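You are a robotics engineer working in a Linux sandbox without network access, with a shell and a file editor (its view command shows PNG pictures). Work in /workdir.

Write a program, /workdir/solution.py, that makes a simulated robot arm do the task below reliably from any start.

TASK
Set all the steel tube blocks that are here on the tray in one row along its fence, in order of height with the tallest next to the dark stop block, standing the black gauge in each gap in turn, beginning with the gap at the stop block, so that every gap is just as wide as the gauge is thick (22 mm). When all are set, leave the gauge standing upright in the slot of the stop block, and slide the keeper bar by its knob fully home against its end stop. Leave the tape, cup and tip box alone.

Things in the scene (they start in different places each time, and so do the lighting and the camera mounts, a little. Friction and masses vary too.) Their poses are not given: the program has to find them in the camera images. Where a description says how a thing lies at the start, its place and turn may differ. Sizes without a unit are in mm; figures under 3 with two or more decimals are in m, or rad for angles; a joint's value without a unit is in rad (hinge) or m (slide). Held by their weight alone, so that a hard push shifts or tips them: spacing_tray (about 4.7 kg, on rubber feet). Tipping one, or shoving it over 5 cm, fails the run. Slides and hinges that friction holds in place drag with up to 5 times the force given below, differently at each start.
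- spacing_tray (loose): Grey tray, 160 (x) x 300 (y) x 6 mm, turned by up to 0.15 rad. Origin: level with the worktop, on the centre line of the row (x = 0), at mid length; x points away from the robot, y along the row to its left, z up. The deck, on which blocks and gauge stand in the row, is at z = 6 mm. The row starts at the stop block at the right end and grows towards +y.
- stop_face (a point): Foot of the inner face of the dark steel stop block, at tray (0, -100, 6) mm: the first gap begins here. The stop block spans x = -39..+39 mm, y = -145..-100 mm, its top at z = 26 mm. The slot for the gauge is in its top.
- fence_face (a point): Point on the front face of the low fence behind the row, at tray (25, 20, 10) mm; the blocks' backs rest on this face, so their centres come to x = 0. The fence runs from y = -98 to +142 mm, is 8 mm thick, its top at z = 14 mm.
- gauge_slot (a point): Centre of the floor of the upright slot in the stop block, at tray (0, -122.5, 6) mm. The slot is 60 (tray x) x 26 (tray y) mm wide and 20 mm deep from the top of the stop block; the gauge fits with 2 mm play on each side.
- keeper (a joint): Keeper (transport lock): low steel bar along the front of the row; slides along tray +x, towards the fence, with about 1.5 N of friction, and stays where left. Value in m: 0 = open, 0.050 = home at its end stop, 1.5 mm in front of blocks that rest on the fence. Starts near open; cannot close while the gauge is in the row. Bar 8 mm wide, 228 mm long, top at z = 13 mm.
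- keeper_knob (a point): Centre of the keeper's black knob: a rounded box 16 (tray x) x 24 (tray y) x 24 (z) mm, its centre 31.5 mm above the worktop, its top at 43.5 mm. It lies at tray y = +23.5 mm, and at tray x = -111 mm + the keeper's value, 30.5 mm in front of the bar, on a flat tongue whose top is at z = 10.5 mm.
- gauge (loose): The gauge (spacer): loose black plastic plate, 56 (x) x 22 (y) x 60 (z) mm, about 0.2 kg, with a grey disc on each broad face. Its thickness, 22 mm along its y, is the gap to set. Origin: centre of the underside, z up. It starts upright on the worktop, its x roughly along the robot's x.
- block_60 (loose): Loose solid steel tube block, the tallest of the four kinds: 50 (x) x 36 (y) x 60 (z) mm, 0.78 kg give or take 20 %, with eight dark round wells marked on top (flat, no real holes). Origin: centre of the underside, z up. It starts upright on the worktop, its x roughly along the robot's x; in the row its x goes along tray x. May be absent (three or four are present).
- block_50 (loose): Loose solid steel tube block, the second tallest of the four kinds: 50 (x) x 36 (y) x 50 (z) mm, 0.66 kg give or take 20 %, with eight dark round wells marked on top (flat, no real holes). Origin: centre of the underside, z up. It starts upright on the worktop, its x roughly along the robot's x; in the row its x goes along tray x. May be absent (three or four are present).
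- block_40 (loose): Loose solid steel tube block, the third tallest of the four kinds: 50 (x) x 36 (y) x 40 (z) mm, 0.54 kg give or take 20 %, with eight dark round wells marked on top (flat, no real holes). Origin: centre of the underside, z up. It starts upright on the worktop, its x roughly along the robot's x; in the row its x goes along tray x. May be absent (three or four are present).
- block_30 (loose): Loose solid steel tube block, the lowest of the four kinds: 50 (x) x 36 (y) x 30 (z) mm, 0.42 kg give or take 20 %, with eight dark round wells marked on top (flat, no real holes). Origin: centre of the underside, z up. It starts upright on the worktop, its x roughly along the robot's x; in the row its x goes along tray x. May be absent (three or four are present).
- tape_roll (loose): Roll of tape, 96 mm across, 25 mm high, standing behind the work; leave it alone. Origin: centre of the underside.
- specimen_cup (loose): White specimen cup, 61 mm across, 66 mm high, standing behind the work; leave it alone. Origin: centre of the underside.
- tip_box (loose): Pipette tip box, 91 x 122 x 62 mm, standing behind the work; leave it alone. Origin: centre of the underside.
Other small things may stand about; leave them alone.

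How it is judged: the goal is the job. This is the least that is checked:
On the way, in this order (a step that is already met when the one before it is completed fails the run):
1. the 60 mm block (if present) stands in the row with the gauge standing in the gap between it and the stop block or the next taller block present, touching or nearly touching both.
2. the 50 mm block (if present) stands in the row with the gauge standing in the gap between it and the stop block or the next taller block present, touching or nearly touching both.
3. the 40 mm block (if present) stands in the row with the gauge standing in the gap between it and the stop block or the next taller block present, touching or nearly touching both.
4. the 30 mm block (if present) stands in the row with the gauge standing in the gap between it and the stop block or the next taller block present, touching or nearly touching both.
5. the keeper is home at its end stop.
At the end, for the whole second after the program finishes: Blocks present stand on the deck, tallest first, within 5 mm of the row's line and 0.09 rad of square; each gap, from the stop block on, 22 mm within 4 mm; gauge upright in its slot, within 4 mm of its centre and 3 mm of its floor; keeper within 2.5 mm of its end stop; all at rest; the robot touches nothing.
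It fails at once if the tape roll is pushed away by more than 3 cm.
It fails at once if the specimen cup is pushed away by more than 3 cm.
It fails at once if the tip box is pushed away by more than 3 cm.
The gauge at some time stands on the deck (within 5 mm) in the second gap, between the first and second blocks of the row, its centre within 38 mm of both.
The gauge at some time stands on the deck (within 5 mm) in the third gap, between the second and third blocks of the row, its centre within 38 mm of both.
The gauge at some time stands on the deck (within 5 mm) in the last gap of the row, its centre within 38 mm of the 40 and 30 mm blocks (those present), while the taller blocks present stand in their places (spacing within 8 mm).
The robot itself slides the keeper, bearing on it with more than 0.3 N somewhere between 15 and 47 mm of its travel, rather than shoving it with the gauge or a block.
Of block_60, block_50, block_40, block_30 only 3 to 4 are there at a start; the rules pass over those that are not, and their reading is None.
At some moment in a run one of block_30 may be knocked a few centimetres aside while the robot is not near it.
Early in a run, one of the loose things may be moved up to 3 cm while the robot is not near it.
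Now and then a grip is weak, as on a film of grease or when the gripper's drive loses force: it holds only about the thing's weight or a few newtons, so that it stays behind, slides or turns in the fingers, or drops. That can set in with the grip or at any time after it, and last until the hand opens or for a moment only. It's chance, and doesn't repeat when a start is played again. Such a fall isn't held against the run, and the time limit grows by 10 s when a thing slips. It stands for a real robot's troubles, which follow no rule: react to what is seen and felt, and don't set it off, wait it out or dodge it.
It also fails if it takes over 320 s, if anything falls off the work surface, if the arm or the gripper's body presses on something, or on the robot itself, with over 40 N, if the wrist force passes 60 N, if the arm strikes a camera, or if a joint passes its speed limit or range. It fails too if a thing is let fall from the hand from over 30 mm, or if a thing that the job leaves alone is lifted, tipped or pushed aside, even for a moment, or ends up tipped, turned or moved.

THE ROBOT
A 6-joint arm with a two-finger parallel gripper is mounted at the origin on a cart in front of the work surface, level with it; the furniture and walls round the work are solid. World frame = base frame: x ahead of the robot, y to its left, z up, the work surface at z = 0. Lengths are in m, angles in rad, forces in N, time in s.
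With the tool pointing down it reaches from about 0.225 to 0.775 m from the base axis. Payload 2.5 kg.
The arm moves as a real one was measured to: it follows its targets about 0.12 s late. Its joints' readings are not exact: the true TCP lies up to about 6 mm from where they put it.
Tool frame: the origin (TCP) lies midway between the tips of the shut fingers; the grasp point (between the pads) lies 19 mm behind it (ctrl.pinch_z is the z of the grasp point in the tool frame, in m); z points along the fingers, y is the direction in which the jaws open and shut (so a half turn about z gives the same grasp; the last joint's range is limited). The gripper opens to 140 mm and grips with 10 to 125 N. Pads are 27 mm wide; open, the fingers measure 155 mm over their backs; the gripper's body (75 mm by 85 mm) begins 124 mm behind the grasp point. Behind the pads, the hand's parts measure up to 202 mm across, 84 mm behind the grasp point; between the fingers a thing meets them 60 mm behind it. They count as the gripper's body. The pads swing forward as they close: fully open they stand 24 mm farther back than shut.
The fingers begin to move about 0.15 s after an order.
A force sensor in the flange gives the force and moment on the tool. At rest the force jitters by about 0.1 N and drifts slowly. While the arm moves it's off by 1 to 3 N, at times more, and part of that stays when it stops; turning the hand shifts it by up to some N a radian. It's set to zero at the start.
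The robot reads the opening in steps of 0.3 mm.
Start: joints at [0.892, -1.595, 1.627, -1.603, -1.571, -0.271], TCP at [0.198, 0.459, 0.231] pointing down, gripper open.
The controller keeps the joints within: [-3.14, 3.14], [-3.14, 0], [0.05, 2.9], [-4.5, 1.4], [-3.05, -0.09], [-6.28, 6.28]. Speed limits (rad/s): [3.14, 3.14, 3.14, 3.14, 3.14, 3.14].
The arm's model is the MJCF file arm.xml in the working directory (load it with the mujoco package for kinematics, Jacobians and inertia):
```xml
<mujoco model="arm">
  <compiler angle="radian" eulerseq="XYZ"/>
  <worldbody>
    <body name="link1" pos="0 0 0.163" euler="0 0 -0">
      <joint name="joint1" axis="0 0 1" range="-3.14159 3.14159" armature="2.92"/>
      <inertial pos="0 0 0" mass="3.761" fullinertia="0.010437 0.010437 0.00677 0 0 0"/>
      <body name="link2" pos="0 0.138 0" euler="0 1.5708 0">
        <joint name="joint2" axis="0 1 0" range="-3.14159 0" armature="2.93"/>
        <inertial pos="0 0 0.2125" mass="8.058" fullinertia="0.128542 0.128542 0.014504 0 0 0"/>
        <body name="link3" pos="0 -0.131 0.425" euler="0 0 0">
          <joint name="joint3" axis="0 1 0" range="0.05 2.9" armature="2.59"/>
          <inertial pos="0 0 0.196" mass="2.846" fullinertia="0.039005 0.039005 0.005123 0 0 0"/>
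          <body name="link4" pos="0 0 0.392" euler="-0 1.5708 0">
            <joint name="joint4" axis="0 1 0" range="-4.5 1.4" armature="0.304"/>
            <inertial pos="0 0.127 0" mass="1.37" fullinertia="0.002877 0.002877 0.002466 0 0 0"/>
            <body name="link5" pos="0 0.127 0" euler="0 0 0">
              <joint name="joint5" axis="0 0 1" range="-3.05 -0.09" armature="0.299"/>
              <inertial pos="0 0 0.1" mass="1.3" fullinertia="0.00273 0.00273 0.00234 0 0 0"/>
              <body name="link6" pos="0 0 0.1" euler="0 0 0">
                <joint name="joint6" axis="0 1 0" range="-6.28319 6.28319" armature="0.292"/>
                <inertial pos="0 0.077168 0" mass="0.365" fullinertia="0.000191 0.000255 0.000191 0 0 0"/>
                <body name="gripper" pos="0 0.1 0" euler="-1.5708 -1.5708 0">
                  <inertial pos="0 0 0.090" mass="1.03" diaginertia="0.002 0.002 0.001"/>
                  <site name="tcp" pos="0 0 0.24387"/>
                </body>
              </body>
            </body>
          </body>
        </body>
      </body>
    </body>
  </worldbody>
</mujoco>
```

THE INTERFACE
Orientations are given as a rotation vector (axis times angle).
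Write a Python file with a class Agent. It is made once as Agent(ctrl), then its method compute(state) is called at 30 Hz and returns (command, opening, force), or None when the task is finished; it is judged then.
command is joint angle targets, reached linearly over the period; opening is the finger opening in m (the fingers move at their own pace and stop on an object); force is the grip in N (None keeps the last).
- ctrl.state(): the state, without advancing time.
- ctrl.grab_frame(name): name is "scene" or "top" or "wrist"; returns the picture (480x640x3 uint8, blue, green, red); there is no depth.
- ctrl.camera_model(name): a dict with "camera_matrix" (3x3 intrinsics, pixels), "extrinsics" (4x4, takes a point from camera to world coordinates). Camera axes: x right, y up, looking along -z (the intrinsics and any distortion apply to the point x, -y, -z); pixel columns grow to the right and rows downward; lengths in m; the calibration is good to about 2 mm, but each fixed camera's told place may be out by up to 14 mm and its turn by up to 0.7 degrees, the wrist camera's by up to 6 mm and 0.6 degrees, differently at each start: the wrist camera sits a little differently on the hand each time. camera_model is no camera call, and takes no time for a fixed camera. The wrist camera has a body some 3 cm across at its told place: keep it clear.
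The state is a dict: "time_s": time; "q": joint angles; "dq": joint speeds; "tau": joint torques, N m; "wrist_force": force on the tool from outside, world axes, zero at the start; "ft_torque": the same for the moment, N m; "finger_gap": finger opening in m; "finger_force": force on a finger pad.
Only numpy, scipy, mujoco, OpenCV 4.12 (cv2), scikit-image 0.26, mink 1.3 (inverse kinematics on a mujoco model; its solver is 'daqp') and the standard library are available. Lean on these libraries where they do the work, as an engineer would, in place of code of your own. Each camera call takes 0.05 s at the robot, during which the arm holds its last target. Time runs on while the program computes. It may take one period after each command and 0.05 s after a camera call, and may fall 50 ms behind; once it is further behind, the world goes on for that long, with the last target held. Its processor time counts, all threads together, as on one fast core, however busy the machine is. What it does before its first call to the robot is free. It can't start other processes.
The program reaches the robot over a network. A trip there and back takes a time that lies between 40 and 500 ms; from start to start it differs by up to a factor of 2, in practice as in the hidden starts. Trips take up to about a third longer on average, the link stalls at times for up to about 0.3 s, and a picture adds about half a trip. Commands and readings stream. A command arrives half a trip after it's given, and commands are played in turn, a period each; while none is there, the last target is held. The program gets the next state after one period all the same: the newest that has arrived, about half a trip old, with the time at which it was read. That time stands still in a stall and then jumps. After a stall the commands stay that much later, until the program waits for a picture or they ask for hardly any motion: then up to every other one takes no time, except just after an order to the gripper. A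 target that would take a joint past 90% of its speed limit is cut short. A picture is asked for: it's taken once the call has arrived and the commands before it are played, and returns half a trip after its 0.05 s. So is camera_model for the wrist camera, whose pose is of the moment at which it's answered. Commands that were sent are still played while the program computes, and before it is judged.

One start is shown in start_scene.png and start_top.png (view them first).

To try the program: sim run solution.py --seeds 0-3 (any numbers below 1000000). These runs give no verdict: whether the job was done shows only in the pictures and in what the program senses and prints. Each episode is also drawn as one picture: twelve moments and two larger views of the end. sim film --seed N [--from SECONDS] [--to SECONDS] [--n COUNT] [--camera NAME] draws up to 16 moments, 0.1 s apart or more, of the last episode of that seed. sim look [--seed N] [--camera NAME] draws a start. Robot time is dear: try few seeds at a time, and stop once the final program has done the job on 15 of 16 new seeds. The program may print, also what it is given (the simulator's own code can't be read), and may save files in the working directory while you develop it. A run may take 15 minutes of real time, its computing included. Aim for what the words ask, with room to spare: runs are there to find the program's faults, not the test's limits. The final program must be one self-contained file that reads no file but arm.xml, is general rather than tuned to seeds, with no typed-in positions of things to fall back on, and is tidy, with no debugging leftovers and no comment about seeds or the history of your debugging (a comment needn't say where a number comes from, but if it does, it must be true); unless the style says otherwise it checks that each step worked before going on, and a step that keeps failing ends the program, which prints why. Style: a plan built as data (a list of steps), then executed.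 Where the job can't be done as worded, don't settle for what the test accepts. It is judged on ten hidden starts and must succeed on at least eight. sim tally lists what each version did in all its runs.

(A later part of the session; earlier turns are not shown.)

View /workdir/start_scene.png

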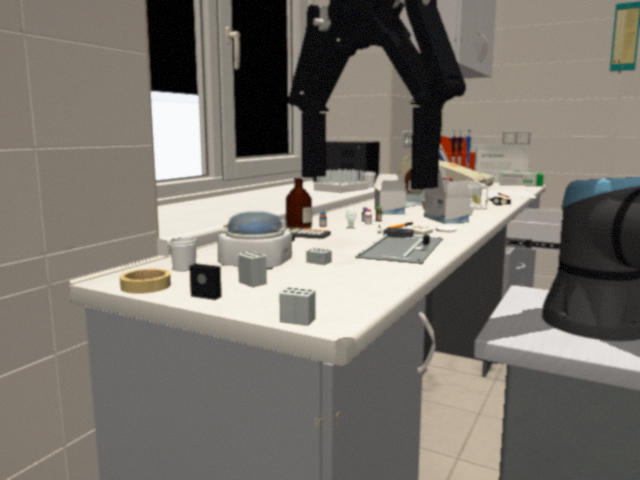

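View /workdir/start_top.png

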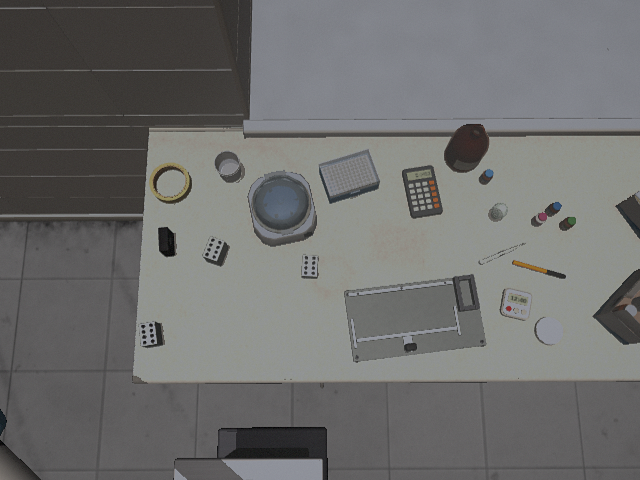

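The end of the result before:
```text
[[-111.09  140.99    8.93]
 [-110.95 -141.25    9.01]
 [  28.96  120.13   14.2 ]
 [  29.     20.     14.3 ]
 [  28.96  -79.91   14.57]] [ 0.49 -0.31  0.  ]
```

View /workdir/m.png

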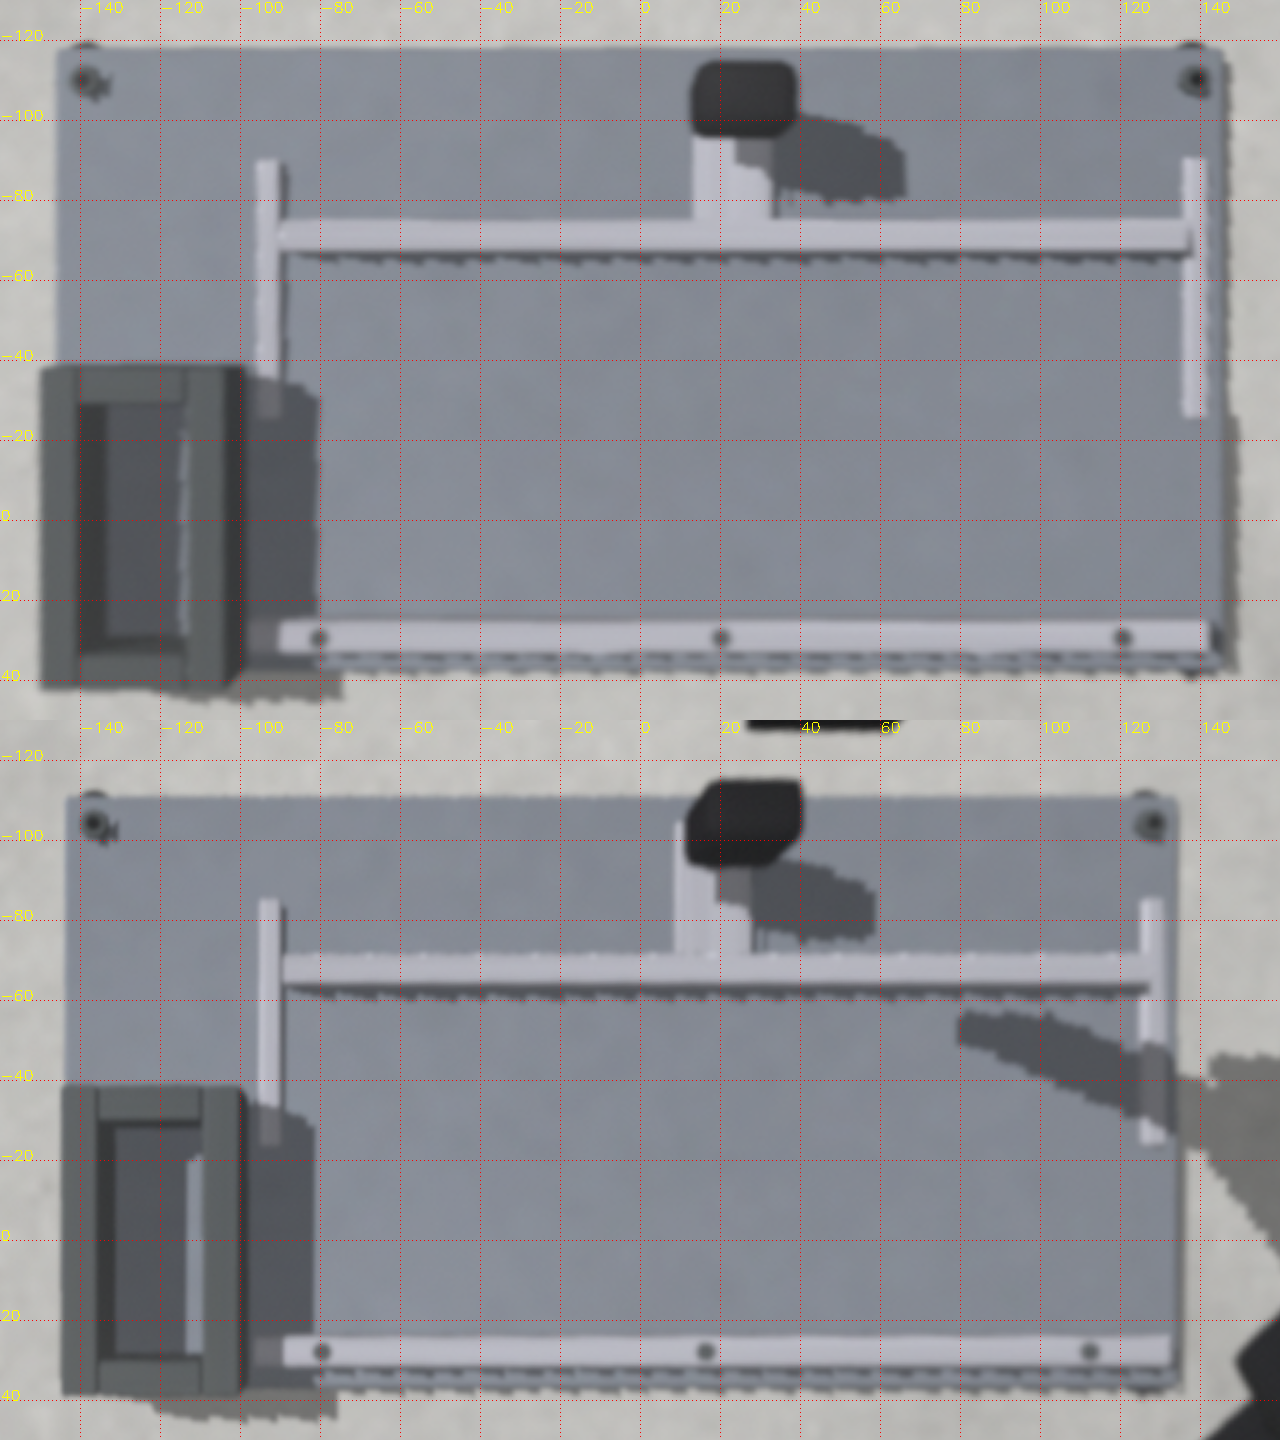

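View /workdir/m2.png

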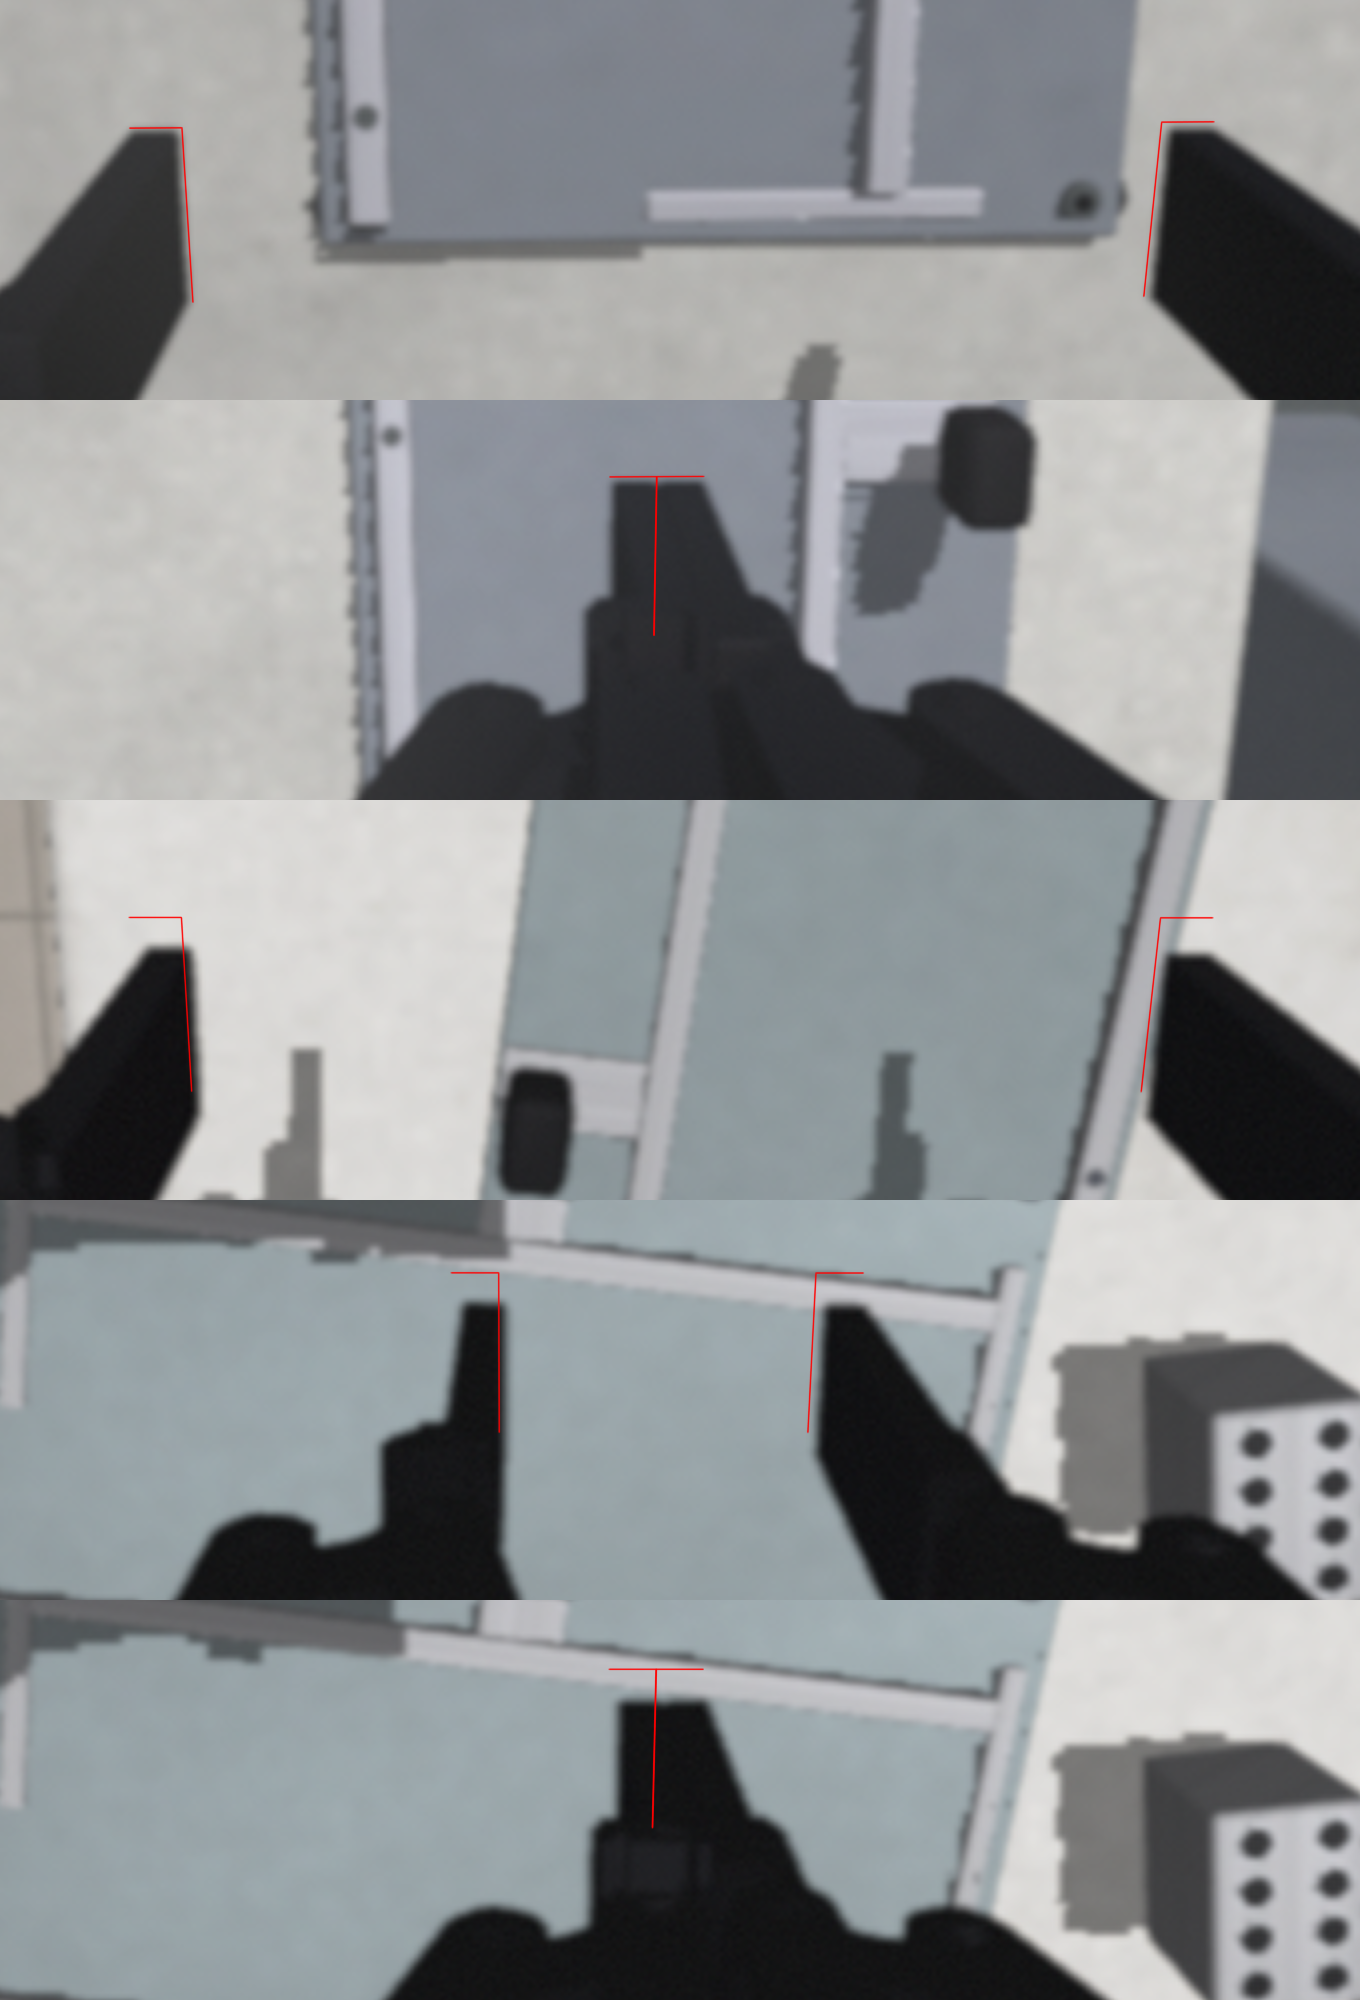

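```bash
cd /workdir; cat > dev/p1.py <<'E'
"""Set steel tube blocks in a gauged row on a tray, stow the gauge and close the keeper.

The top camera gives a rough layout. A short survey with the wrist camera then
calibrates the camera mount and the joint offsets, and all fine work is measured
with that camera. The job is a list of steps (see make_plan); every step is checked
by looking, and after any trouble the list is built anew from what is seen.

Units are m, rad, N and s. A pose is (x, y, z, yaw) of the centre of an underside.
"""
from collections import Counter
from dataclasses import dataclass
from itertools import combinations, product

import cv2
import mink
import mujoco
import numpy as np
from scipy.ndimage import gaussian_filter1d, map_coordinates
from scipy.optimize import least_squares
from scipy.spatial import cKDTree
from scipy.spatial.transform import Rotation

cv2.setNumThreads(1)
MM = 1e-3
RATE = 30

# The things.
GAUGE = "gauge"
SIZE = {GAUGE: np.array([56, 22, 60]) * MM,
        **{f"block_{h}": np.array([50, 36, h]) * MM for h in (60, 50, 40, 30)}}
BLOCKS = [name for name in SIZE if name != GAUGE]
WELLS = np.array([(i * 11.6, j * 17.0, 0.2) for i in (-1.5, -0.5, 0.5, 1.5) for j in (-0.5, 0.5)]) * MM
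WELL_RADIUS = 3.4 * MM

# The tray, in its own frame.
TRAY_X, TRAY_Y = (-120 * MM, 40 * MM), (-150 * MM, 150 * MM)
DECK = 6 * MM
FENCE_X = 25 * MM
STOP_Y, STOP_TOP = -100 * MM, 26 * MM
SLOT_Y = -122.5 * MM
KNOB_SIZE = np.array([16, 24, 24]) * MM
KNOB_OPEN = np.array([-111, 23.5, 19.5, 0]) * MM
KEEPER_HOME = 50 * MM
SCREWS = np.array([(29, -80, 14.3), (29, 20, 14.3), (29, 120, 14.3), (-111, -141, 9), (-111, 141, 9)]) * MM

# The hand.
FULL_OPEN = 140 * MM
PAD_WIDTH, PAD_THICKNESS = 27 * MM, 7.5 * MM
FINGER_LINK, FINGER_LINK_SINE = 100 * MM, -0.049


class Trouble(Exception):
    """A step did not go as planned."""


# ---------------------------------------------------------------- geometry

def turn(yaw):
    c, s = np.cos(yaw), np.sin(yaw)
    return np.array([[c, -s, 0], [s, c, 0], [0, 0, 1]])


def place(pose, points):
    """Points given in the frame of pose, in the parent frame."""
    return np.asarray(points) @ turn(pose[3]).T + pose[:3]


def compose(pose, local):
    return np.r_[place(pose, np.asarray(local)[:3]), pose[3] + local[3]]


def relative(frame, pose):
    """The pose as seen from frame."""
    return np.r_[(pose[:3] - frame[:3]) @ turn(frame[3]), pose[3] - frame[3]]


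def half_turn(yaw):
    """The yaw nearest to zero among those that look alike on a box."""
    return (yaw + np.pi / 2) % np.pi - np.pi / 2


def box_corners(size):
    return np.array(list(product((-0.5, 0.5), (-0.5, 0.5), (0, 1)))) * size


def distance_to_box(points, pose, size):
    """Signed distance in plan view from points to a box."""
    local = (points[..., :2] - pose[:2]) @ turn(pose[3])[:2, :2]
    over = np.abs(local) - size[:2] / 2
    return np.linalg.norm(np.maximum(over, 0), axis=-1) + np.minimum(over.max(axis=-1), 0)


def rigid(vector):
    matrix = np.eye(4)
    matrix[:3, 3] = vector[:3]
    matrix[:3, :3] = Rotation.from_rotvec(vector[3:]).as_matrix()
    return matrix


def tip_setback(opening):
    """How far the fingertips stand behind the TCP at this opening."""
    sine = FINGER_LINK_SINE + opening / 2 / FINGER_LINK
    return FINGER_LINK * (np.sqrt(1 - FINGER_LINK_SINE ** 2) - np.sqrt(1 - sine ** 2))


# ---------------------------------------------------------------- vision

class View:
    """A grey picture and the camera that took it."""

    def __init__(self, grey, intrinsics, camera, joints=None):
        self.grey = grey
        self.log = np.log(grey + 20)
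        self.focal, self.centre = intrinsics[0, 0], intrinsics[:2, 2]
        self.camera = camera
        self.joints = joints

    def project(self, points, camera=None):
        camera = self.camera if camera is None else camera
        local = (points - camera[:3, 3]) @ camera[:3, :3]
        return local[..., :2] * (1, -1) / -local[..., 2:] * self.focal + self.centre

    def on_plane(self, pixels, z):
        flat = (pixels - self.centre) * (1, -1) / self.focal
        rays = np.c_[flat, -np.ones(len(flat))] @ self.camera[:3, :3].T
        return self.camera[:3, 3] + rays * (z - self.camera[2, 3]) / rays[:, 2:]

    def pixels_per_metre(self, z):
        return self.focal / (self.camera[2, 3] - z)

    def sample(self, pixels, image=None):
        image = self.grey if image is None else image
        return map_coordinates(image, (pixels[..., 1], pixels[..., 0]), order=1, mode="nearest")

    def plan_view(self, z, cell):
        """The log picture resampled on the plane at height z (rows x, columns y), and the cells' places."""
        height, width = self.grey.shape
        seen = self.on_plane(np.array(list(product((0, width), (0, height))), float), z)
        low = np.maximum(seen.min(axis=0)[:2], (0.2, -0.75))
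        high = np.minimum(seen.max(axis=0)[:2], (0.8, 0.75))
        x, y = np.meshgrid(np.arange(low[0], high[0], cell), np.arange(low[1], high[1], cell), indexing="ij")
        cells = np.dstack([x, y, np.full_like(x, z)])
        pixels = self.project(cells).astype(np.float32)
        return cv2.remap(self.log, pixels, None, cv2.INTER_LINEAR, borderMode=cv2.BORDER_REPLICATE), cells

    def dark_spots(self, sigma, least):
        """Centres (to a fraction of a pixel) and strengths of round dark spots."""
        smooth = cv2.GaussianBlur(self.log, (0, 0), sigma)
        xx, yy, xy = (cv2.Sobel(smooth, -1, *order, scale=sigma ** 2 / 4) for order in ((2, 0), (0, 2), (1, 1)))
        bowl = (xx + yy) / 2
        roundness = bowl - np.hypot((xx - yy) / 2, xy)
        peaks = (roundness > least) & (bowl == cv2.dilate(bowl, np.ones((3, 3))))
        rows, cols = np.argwhere(peaks[4:-4, 4:-4]).T + 4
        shifts = [parabola_peak(bowl[rows - i, cols - j], bowl[rows, cols], bowl[rows + i, cols + j])
                  for i, j in ((0, 1), (1, 0))]
        return np.c_[cols + shifts[0], rows + shifts[1]], roundness[rows, cols]

    def edges(self, pixels, normals, reach):
        """Along each normal: the offset in pixels of the best dark-to-light edge, and its log contrast."""
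        step = 0.5
        offsets = np.arange(-reach - 2, reach + 2.01, step)
        profiles = self.sample(pixels[:, None] + normals[:, None] * offsets[:, None])
        slope = gaussian_filter1d(profiles, 1.2, axis=1, order=1)
        logs = np.log(profiles + 20)
        rise = logs[:, 8:] - logs[:, :-8]
        rows = np.arange(len(pixels))
        best = 4 + np.argmax(slope[:, 4:-4] / (profiles[:, :-8] + 20), axis=1)
        for _ in range(2):
            best += np.argmax([slope[rows, best + k] for k in (-1, 0, 1)], axis=0) - 1
        shift = parabola_peak(*(slope[rows, best + k] for k in (-1, 0, 1)))
        return offsets[best] + step * shift, rise[rows, np.clip(best - 4, 0, rise.shape[1] - 1)]


def parabola_peak(before, at, after):
    return np.clip((after - before) / (2 * np.maximum(2 * at - before - after, 1e-9)), -1, 1)


@dataclass
class Sighting:
    """Marks of one thing, matched to pixels in a view."""
    view: View
    marks: np.ndarray
    pixels: np.ndarray
    pose: np.ndarray

    def errors(self, pose, camera=None):
        return (self.view.project(place(pose, self.marks), camera) - self.pixels).ravel()

    def fit(self, z=None):
        """The pose that explains the pixels best, at height z if that is given."""
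        def expand(v):
            return v if z is None else np.insert(v, 2, z)
        start = self.pose if z is None else np.delete(self.pose, 2)
        found = least_squares(lambda v: self.errors(expand(v)), start, loss="soft_l1", f_scale=0.2,
                              x_scale="jac", ftol=1e-4)
        return expand(found.x)


def as_complex(points):
    return points[..., 0] + 1j * points[..., 1]


def find_wells(view, z=48 * MM):
    """Every block whose wells are in view; the pose is that of its top."""
    pixels, _ = view.dark_spots(max(0.9, 0.6 * WELL_RADIUS * view.pixels_per_metre(z)), 0.045)
    if len(pixels) < 8:
        return []
    points = view.on_plane(pixels, z)[:, :2]
    spots, pattern, tree = as_complex(points), as_complex(WELLS), cKDTree(points)
    pitch = abs(pattern[2] - pattern[0])

    def nearest(where):
        return tree.query(np.stack([where.real, where.imag], axis=-1))

    pairs = tree.query_pairs(1.25 * pitch, output_type="ndarray")
    first, second = spots[np.r_[pairs, pairs[:, ::-1]]].T
    scale = (second - first) / pitch
    guesses = (first[:, None] + scale[:, None] * (pattern - pattern[2]))[abs(scale) > 0.8]
    distances, indices = nearest(guesses)
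    counts = (distances < 3.5 * MM).sum(axis=1)
    found, used = [], set()
    for k in np.argsort(-counts)[:np.sum(counts >= 7)]:
        hit = distances[k] < 3.5 * MM
        chosen = indices[k][hit]
        if used & set(chosen):
            continue
        scale, centre = np.polyfit(pattern[hit], spots[chosen], 1)
        misfit = np.abs(centre + scale * pattern[hit] - spots[chosen]).mean()
        beyond = np.r_[pattern[[0, 1, 6, 7]].real * 5 / 3 + 1j * pattern[[0, 1, 6, 7]].imag, pattern[2:6].real]
        crowded = np.sum(nearest(centre + scale * beyond)[0] < 2.5 * MM) > 2
        if misfit > 0.9 * MM or crowded or not 0.8 < abs(scale) < 1.25:
            continue
        used.update(chosen)
        yaw = np.angle(scale)
        flip = np.cos(half_turn(yaw) - yaw)
        seen = Sighting(view, WELLS[hit] * (flip, flip, 1), pixels[chosen],
                        np.array([centre.real, centre.imag, z, half_turn(yaw)]))
        seen.pose = seen.fit()
        found.append(seen)
    return found


def draw_boxes(boxes, background, yaw, cell, half_size):
    """A plan view (rows x, columns y) of rectangles (x0, x1, y0, y1, shade) given in mm, turned by yaw."""
    half = np.round(np.array(half_size) / cell).astype(int)
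    picture = np.full(2 * half + 1, background, np.uint8)
    for x0, x1, y0, y1, shade in boxes:
        corners = np.array([(x0, y0), (x0, y1), (x1, y1), (x1, y0)]) * MM @ turn(yaw)[:2, :2].T
        cv2.fillConvexPoly(picture, np.round((corners / cell + half)[:, ::-1] * 16).astype(np.int32),
                           shade, cv2.LINE_AA, 4)
    return np.log(picture.astype(np.float32) + 20), half


def match_drawing(view, boxes, background, yaws, z, half_size, band):
    """Correlation of a drawing with the plan view at its best yaw, that yaw, and the cells' places."""
    cell = 2.5 * MM

    def band_pass(image):
        return cv2.GaussianBlur(image, (0, 0), 0.8) - cv2.GaussianBlur(image, (0, 0), band / cell)

    plan, cells = view.plan_view(z, cell)
    plan = band_pass(plan)
    scores = []
    for yaw in yaws:
        drawing, _ = draw_boxes(boxes, background, yaw, cell, half_size)
        drawing = band_pass(drawing)
        scores.append(cv2.filter2D(np.clip(plan, -band * 40, band * 40), -1, drawing / np.sum(drawing ** 2),
                                   borderType=cv2.BORDER_CONSTANT))
    return np.max(scores, axis=0), np.asarray(yaws)[np.argmax(scores, axis=0)], cells


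def find_tray(view):
    """The tray's rough pose, from its plate, fence, rails and stop block."""
    boxes = [(-120, 40, -150, 150, 120), (25, 33, -98, 142, 190), (-91, -26, -95, -91, 180),
             (-91, -26, 137, 141, 180), (-80, -72, -90, 137, 150), (-39, 39, -145, -100, 60),
             (-115, -99, 12, 35, 40)]
    score, yaw, cells = match_drawing(view, boxes, 170, np.arange(-0.24, 0.25, 0.02), 12 * MM,
                                      (170 * MM, 200 * MM), 6 * MM)
    best = np.unravel_index(score.argmax(), score.shape)
    return np.r_[cells[best][:2], 0, yaw[best]]


def find_screws(view, tray, slack):
    """The tray's screws within slack of where they are expected; None if fewer than three agree."""
    z = SCREWS[0, 2]
    density = view.pixels_per_metre(z)
    pixels, _ = view.dark_spots(1.4 * MM * density, 0.02)
    angles = np.arange(8) * np.pi / 4
    ring = pixels[:, None] + 3.2 * MM * density * np.c_[np.cos(angles), np.sin(angles)]
    depth = np.sort(view.sample(ring, view.log), axis=1)[:, 1] - view.sample(pixels, view.log)
    pixels, depth = pixels[depth > 0.1], np.minimum(depth[depth > 0.1], 0.3)
    expected = as_complex(view.on_plane(view.project(place(tray, SCREWS)), z))
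    spots = as_complex(view.on_plane(pixels, z))
    near = [np.flatnonzero(abs(spots - where) < slack) for where in expected]
    best, match = 0, None
    for a, b in combinations(range(len(SCREWS)), 2):
        for i, j in product(near[a], near[b]):
            scale = (spots[j] - spots[i]) / (expected[b] - expected[a])
            distances = abs((spots[i] + scale * (expected - expected[a]))[:, None] - spots)
            hit, chosen = distances.min(axis=1) < 1.5 * MM, distances.argmin(axis=1)
            score = np.sum((depth[chosen] * (1 - distances.min(axis=1) / (3 * MM)))[hit])
            if hit.sum() >= 3 and abs(scale - 1) < slack / (150 * MM) and score > best:
                best, match = score, Sighting(view, SCREWS[hit], pixels[chosen[hit]], tray)
    if match:
        match.pose = match.fit(z=0)
    return match


def outline(view, corners):
    """Points along the outline of a box as the camera sees it, and their outward normals in the picture."""
    pixels = view.project(corners)
    hull = cv2.convexHull(pixels.astype(np.float32), returnPoints=False).ravel()
    weights, normals = [], []
    for a, b in zip(hull, np.roll(hull, -1)):
        side = pixels[b] - pixels[a]
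        length = np.linalg.norm(side)
        normal = np.array([side[1], -side[0]]) / max(length, 1e-9)
        normal *= np.sign(normal @ (pixels[a] - pixels.mean(axis=0)))
        for share in np.arange(2.5, length - 2, 2) / max(length, 1e-9):
            weights.append(np.bincount([a, b], [1 - share, share], len(corners)))
            normals.append(normal)
    return np.array(weights), np.array(normals)


def fit_dark_box(view, size, pose, reaches=(6, 3, 2)):
    """Refine x, y and yaw of a black box by its outline. Also the share of the outline that is found."""
    corners = box_corners(size)
    for reach in reaches:
        weights, normals = outline(view, place(pose, corners))
        marks = weights @ corners
        pixels = view.project(place(pose, marks))
        offsets, contrast = view.edges(pixels, normals, reach)
        trust = np.clip((contrast - 0.1) / 0.3, 0, 1)

        def errors(v):
            moved = view.project(place(np.insert(v[:3], 2, pose[2]), marks)) - pixels
            return np.sum(moved * normals, axis=1) - offsets + v[3]

        start = np.r_[np.delete(pose, 2), 0]
        found = least_squares(lambda v: np.r_[trust * errors(v), (v - start) * (50, 50, 1, 1)], start,
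                              loss="cauchy", f_scale=reach / 6, x_scale=(MM, MM, 0.03, 1), ftol=1e-3).x
        pose = np.insert(found[:3], 2, pose[2])
    return pose, np.mean(trust * (np.abs(errors(found) - found[3] / 2) < 1))


def box_shade(view, size, pose):
    """How light a box looks, as a share of the lighter parts of its surroundings."""
    inner = np.array(list(product(np.linspace(-0.35, 0.35, 5), (-0.25, 0, 0.25), (0.5, 1)))) * size
    outer = box_corners(size + (40 * MM, 40 * MM, 0))
    inside, around = (view.sample(view.project(place(pose, points))) for points in (inner, outer))
    return np.percentile(inside, 80) / np.percentile(around, 75)


def find_gauge(view, support):
    """The upright gauge anywhere in view, or None. support gives the height of the ground at a pose."""
    size = SIZE[GAUGE]
    score, yaw, cells = match_drawing(view, [(-28, 28, -13, 13, 30)], 170, np.arange(-1.5, 1.6, 0.2),
                                      size[2] / 2, (70 * MM, 70 * MM), 20 * MM)
    peaks = np.argwhere(score == cv2.dilate(score, np.ones((11, 11))))
    best, gauge = 0.35, None
    for row, col in sorted(peaks, key=lambda p: -score[tuple(p)])[:8]:
        pose = np.r_[cells[row, col][:2], 0, yaw[row, col]]
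        pose[2] = support(pose)
        pose, share = fit_dark_box(view, size, pose, (5, 4, 2, 2))
        merit = share * (1 - box_shade(view, size, pose))
        if share > 0.6 and merit > best:
            best, gauge = merit, np.r_[pose[:3], half_turn(pose[3])]
    return gauge


def find_fingertips(views, mount):
    """The inner corners of the open fingertips, in the tool frame and in the picture."""
    view = views[0]
    view = View(np.max([v.grey for v in views], axis=0), np.c_[np.eye(2) * view.focal, view.centre], mount)
    corners, pixels = [], []
    for side in (-1, 1):
        corner = np.array([PAD_WIDTH / 2 - 0.2 * MM, side * (FULL_OPEN / 2 + 0.2 * MM), -tip_setback(FULL_OPEN)])
        across = np.outer(np.linspace(1.5, 5.5, 6), (0, side * MM, 0))
        along = np.outer(np.linspace(2, 22, 10), (-MM, 0, 0))
        points = view.project(corner + np.r_[across, along])
        normals = np.r_[np.tile((0, -1), (len(across), 1)), np.tile((-side, 0), (len(along), 1))]
        shifts = np.array(list(product(range(-18, 19), repeat=2)))[:, None]
        rise = view.sample(points + shifts + 2 * normals, view.log) - view.sample(points + shifts - 2 * normals, view.log)
        shift = shifts[np.argmax(rise.mean(axis=1)), 0]
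        offsets, _ = view.edges(points + shift, normals, 3)
        split = len(across)
        shift = shift + np.median(offsets[:split]) * normals[0] + np.median(offsets[split:]) * normals[-1]
        corners.append(corner)
        pixels.append(view.project(corner) + shift)
    return np.array(corners), np.array(pixels)


# ---------------------------------------------------------------- the arm and its calibration

class Arm:
    """Kinematics, corrected for the joints' offsets and the wrist camera's true mount."""

    def __init__(self):
        self.model = mujoco.MjModel.from_xml_path("arm.xml")
        self.data = mujoco.MjData(self.model)
        self.configuration = mink.Configuration(self.model)
        self.task = mink.FrameTask("tcp", "site", position_cost=1, orientation_cost=0.3)
        self.offsets = np.zeros(6)
        self.mount = np.eye(4)

    def tool(self, joints):
        self.data.qpos[:] = joints + self.offsets
        mujoco.mj_kinematics(self.model, self.data)
        matrix = np.eye(4)
        matrix[:3, :3], matrix[:3, 3] = self.data.site("tcp").xmat.reshape(3, 3), self.data.site("tcp").xpos
        return matrix

    def camera(self, joints):
        return self.tool(joints) @ self.mount

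    def hand(self, joints):
        """The TCP's pose. At yaw 0 the jaws move along x and the camera is on the -y side."""
        tool = self.tool(joints)
        return np.r_[tool[:3, 3], (np.arctan2(-tool[1, 1], -tool[0, 1]) + np.pi / 2) % (2 * np.pi) - np.pi / 2]

    def solve(self, hand, joints):
        """Joint readings near the given ones that put the hand at this pose, pointing down."""
        target = np.eye(4)
        target[:3, :3], target[:3, 3] = turn(hand[3]) @ [[0, -1, 0], [-1, 0, 0], [0, 0, -1]], hand[:3]
        self.task.set_target(mink.SE3.from_matrix(target))
        self.configuration.update(joints + self.offsets)
        for _ in range(2):
            self.configuration.integrate_inplace(mink.solve_ik(self.configuration, [self.task], 1, "daqp", 1e-9), 1)
        return self.configuration.q - self.offsets

    def calibrate(self, told_mount, fingertips, tracks, heights):
        """Bundle adjustment of mount and offsets. A track is a list of sightings of one unmoved thing,
        whose z is given in heights or None. Returns the things' poses."""
        views = {id(seen.view): seen.view for track in tracks for seen in track}
        spread = np.r_[[4 * MM] * 3, [0.007] * 3, [0.004] * 5]
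        known = [k for k, z in enumerate(heights) if z is not None]

        def errors(v):
            self.mount, self.offsets = told_mount @ rigid(v[:6]), np.r_[0, v[6:11]]
            poses = v[11:].reshape(-1, 4)
            cameras = {key: self.camera(view.joints) for key, view in views.items()}
            parts = [seen.errors(pose, cameras[id(seen.view)]) / 0.25
                     for track, pose in zip(tracks, poses) for seen in track]
            tips = tracks[0][0].view.project(fingertips[0], self.mount) - fingertips[1]
            return np.concatenate([*parts, tips.ravel() / 0.15, v[:11] / spread,
                                   [(poses[k, 2] - heights[k]) / (0.2 * MM) for k in known]])

        start = np.r_[np.zeros(11), np.ravel([np.median([seen.pose for seen in track], axis=0) for track in tracks])]
        rough = least_squares(errors, start, loss="soft_l1", f_scale=8, x_scale="jac", max_nfev=4).x
        best = least_squares(errors, rough, loss="soft_l1", x_scale="jac", ftol=1e-3, max_nfev=12).x
        errors(best)
        for view in views.values():
            view.camera = self.camera(view.joints)
        return best[11:].reshape(-1, 4)


def group_sightings(sightings, gate):
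    """Sort sightings into tracks by place, so that a thing that was moved counts as two."""
    tracks = []
    for seen in sightings:
        track = next((t for t in tracks if np.linalg.norm(t[-1].pose[:2] - seen.pose[:2]) < gate), None)
        if track is None:
            tracks.append([seen])
        else:
            track.append(seen)
    return tracks
E
cd dev; cat > t1.py <<'E'
from p1 import *
import pickle,glob,time
np.set_printoptions(suppress=True,precision=1,linewidth=150)
def grey(im): return cv2.cvtColor(im,cv2.COLOR_BGR2GRAY).astype(np.float32)
def box(im,v,size,pose,col):
    p=v.project(place(pose,box_corners(size)))
    cv2.polylines(im,[(cv2.convexHull(p.astype(np.float32))*16).astype(np.int32)],True,col,1,cv2.LINE_AA,4)
if __name__=='__main__':
  cm=pickle.load(open(glob.glob('data/ex1*')[0],'rb'))[0]['cm']; out=[]
  for f in ['../start_top.png']+[f'../pics/look_{i}.png' for i in list(range(1,7))+list(range(8,28))]:
    im=cv2.imread(f); v=View(grey(im),cm['camera_matrix'],cm['extrinsics'])
    t0=time.time(); W=find_wells(v); t1=time.time(); T=find_tray(v); t2=time.time(); G=find_gauge(v,lambda p:0); t3=time.time()
    print(f,len(W),[len(w.marks) for w in W],None if G is None else G*1000,np.array([t1-t0,t2-t1,t3-t2])*1000)
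    for w in W: box(im,v,np.array([.05,.036,0]),w.pose,(0,0,255))
    box(im,v,np.array([.16,.3,0]),compose(T,[-.04,0,.006,0]),(255,0,0))
    if G is not None: box(im,v,SIZE[GAUGE],G,(0,255,0))
    out.append(im[130:400,120:520])
  out+=[out[0]*0]*3
  cv2.imwrite('../m.png',np.vstack([np.hstack(out[i:i+5]) for i in range(0,30,5)]))
E
python t1.py
```

View /workdir/m.png

```text
../start_top.png 3 [8, 8, 8] [620.8 221.5   0.   88.5] [ 17.9 241.2 284.5]
../pics/look_1.png 3 [8, 8, 8] [612.9 159.8   0.  178.6] [ 12.3 201.6 253.6]
../pics/look_2.png 4 [8, 8, 8, 8] [608.8 205.5   0.  -11.4] [ 12.8 215.3 309.3]
../pics/look_3.png 3 [8, 8, 8] [576.6 223.9   0.  213.1] [ 11.2 201.1 393.3]
../pics/look_4.png 3 [8, 8, 8] [586.5 138.9   0.   19.3] [ 18.8 276.3 360.4]
../pics/look_5.png 3 [8, 8, 8] [648.6 172.9   0.  203.5] [ 17.5 267.9 362.8]
../pics/look_6.png 3 [8, 8, 8] [623.5 212.4   0.  214.9] [ 13.3 225.9 267.2]
../pics/look_8.png 3 [8, 8, 8] [674.4 206.3   0.  483.1] [ 13.6 220.1 311.3]
../pics/look_9.png 4 [8, 8, 8, 8] [627.9 169.9   0.  499.6] [ 24.5 226.1 304.9]
../pics/look_10.png 4 [8, 8, 8, 8] [653.1 185.1   0.  141.9] [ 14.  205.7 273.7]
../pics/look_11.png 3 [8, 8, 8] [684.7 238.3   0.  172.4] [ 17.3 279.2 369.9]
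../pics/look_12.png 3 [8, 8, 8] [676.9  63.    0.  134.1] [ 17.7 279.9 356.7]
../pics/look_13.png 4 [8, 8, 8, 8] [682.6 158.1   0.  -45.5] [ 23.  274.5 348.6]
../pics/look_14.png 4 [8, 8, 8, 8] [675.2 217.    0.  491.5] [ 19.1 280.9 366.4]
../pics/look_15.png 3 [8, 8, 8] [ 699.4  238.2    0.  -402.7] [ 17.5 273.7 363.5]
../pics/look_16.png 3 [8, 8, 8] [682.4 135.4   0.  227.1] [ 17.1 284.2 373.9]
../pics/look_17.png 3 [8, 8, 8] [540.8 111.2   0.  187.3] [ 16.3 273.  338.1]
../pics/look_18.png 4 [8, 8, 8, 8] [550.5 208.2   0.  360.6] [ 19.7 271.  339.1]
../pics/look_19.png 4 [8, 8, 8, 8] [637.2 144.    0.   13.2] [ 17.6 279.5 331.9]
../pics/look_20.png 4 [8, 8, 8, 8] [648.6 163.6   0.  100.4] [ 17.9 272.7 356.8]
../pics/look_21.png 3 [8, 8, 8] [539.5 175.1   0.    2.8] [ 16.9 270.9 369.1]
../pics/look_22.png 4 [8, 8, 8, 8] [ 660.4  148.8    0.  -238.7] [ 20.1 282.6 369.4]
../pics/look_23.png 4 [8, 8, 8, 8] [ 642.3  165.     0.  -165.7] [ 18.4 271.8 318.8]
../pics/look_24.png 4 [8, 8, 8, 8] [ 675.7  102.6    0.  -201.4] [ 19.  291.9 358.4]
../pics/look_25.png 3 [8, 8, 8] [625.  236.    0.  616.4] [ 17.2 283.9 380.6]
../pics/look_26.png 3 [8, 8, 8] [ 518.6  124.9    0.  -274.2] [ 17.3 255.7 315.4]
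../pics/look_27.png 4 [8, 8, 8, 8] [ 629.3  109.7    0.  -235.5] [ 17.8 250.1 344.2]
```

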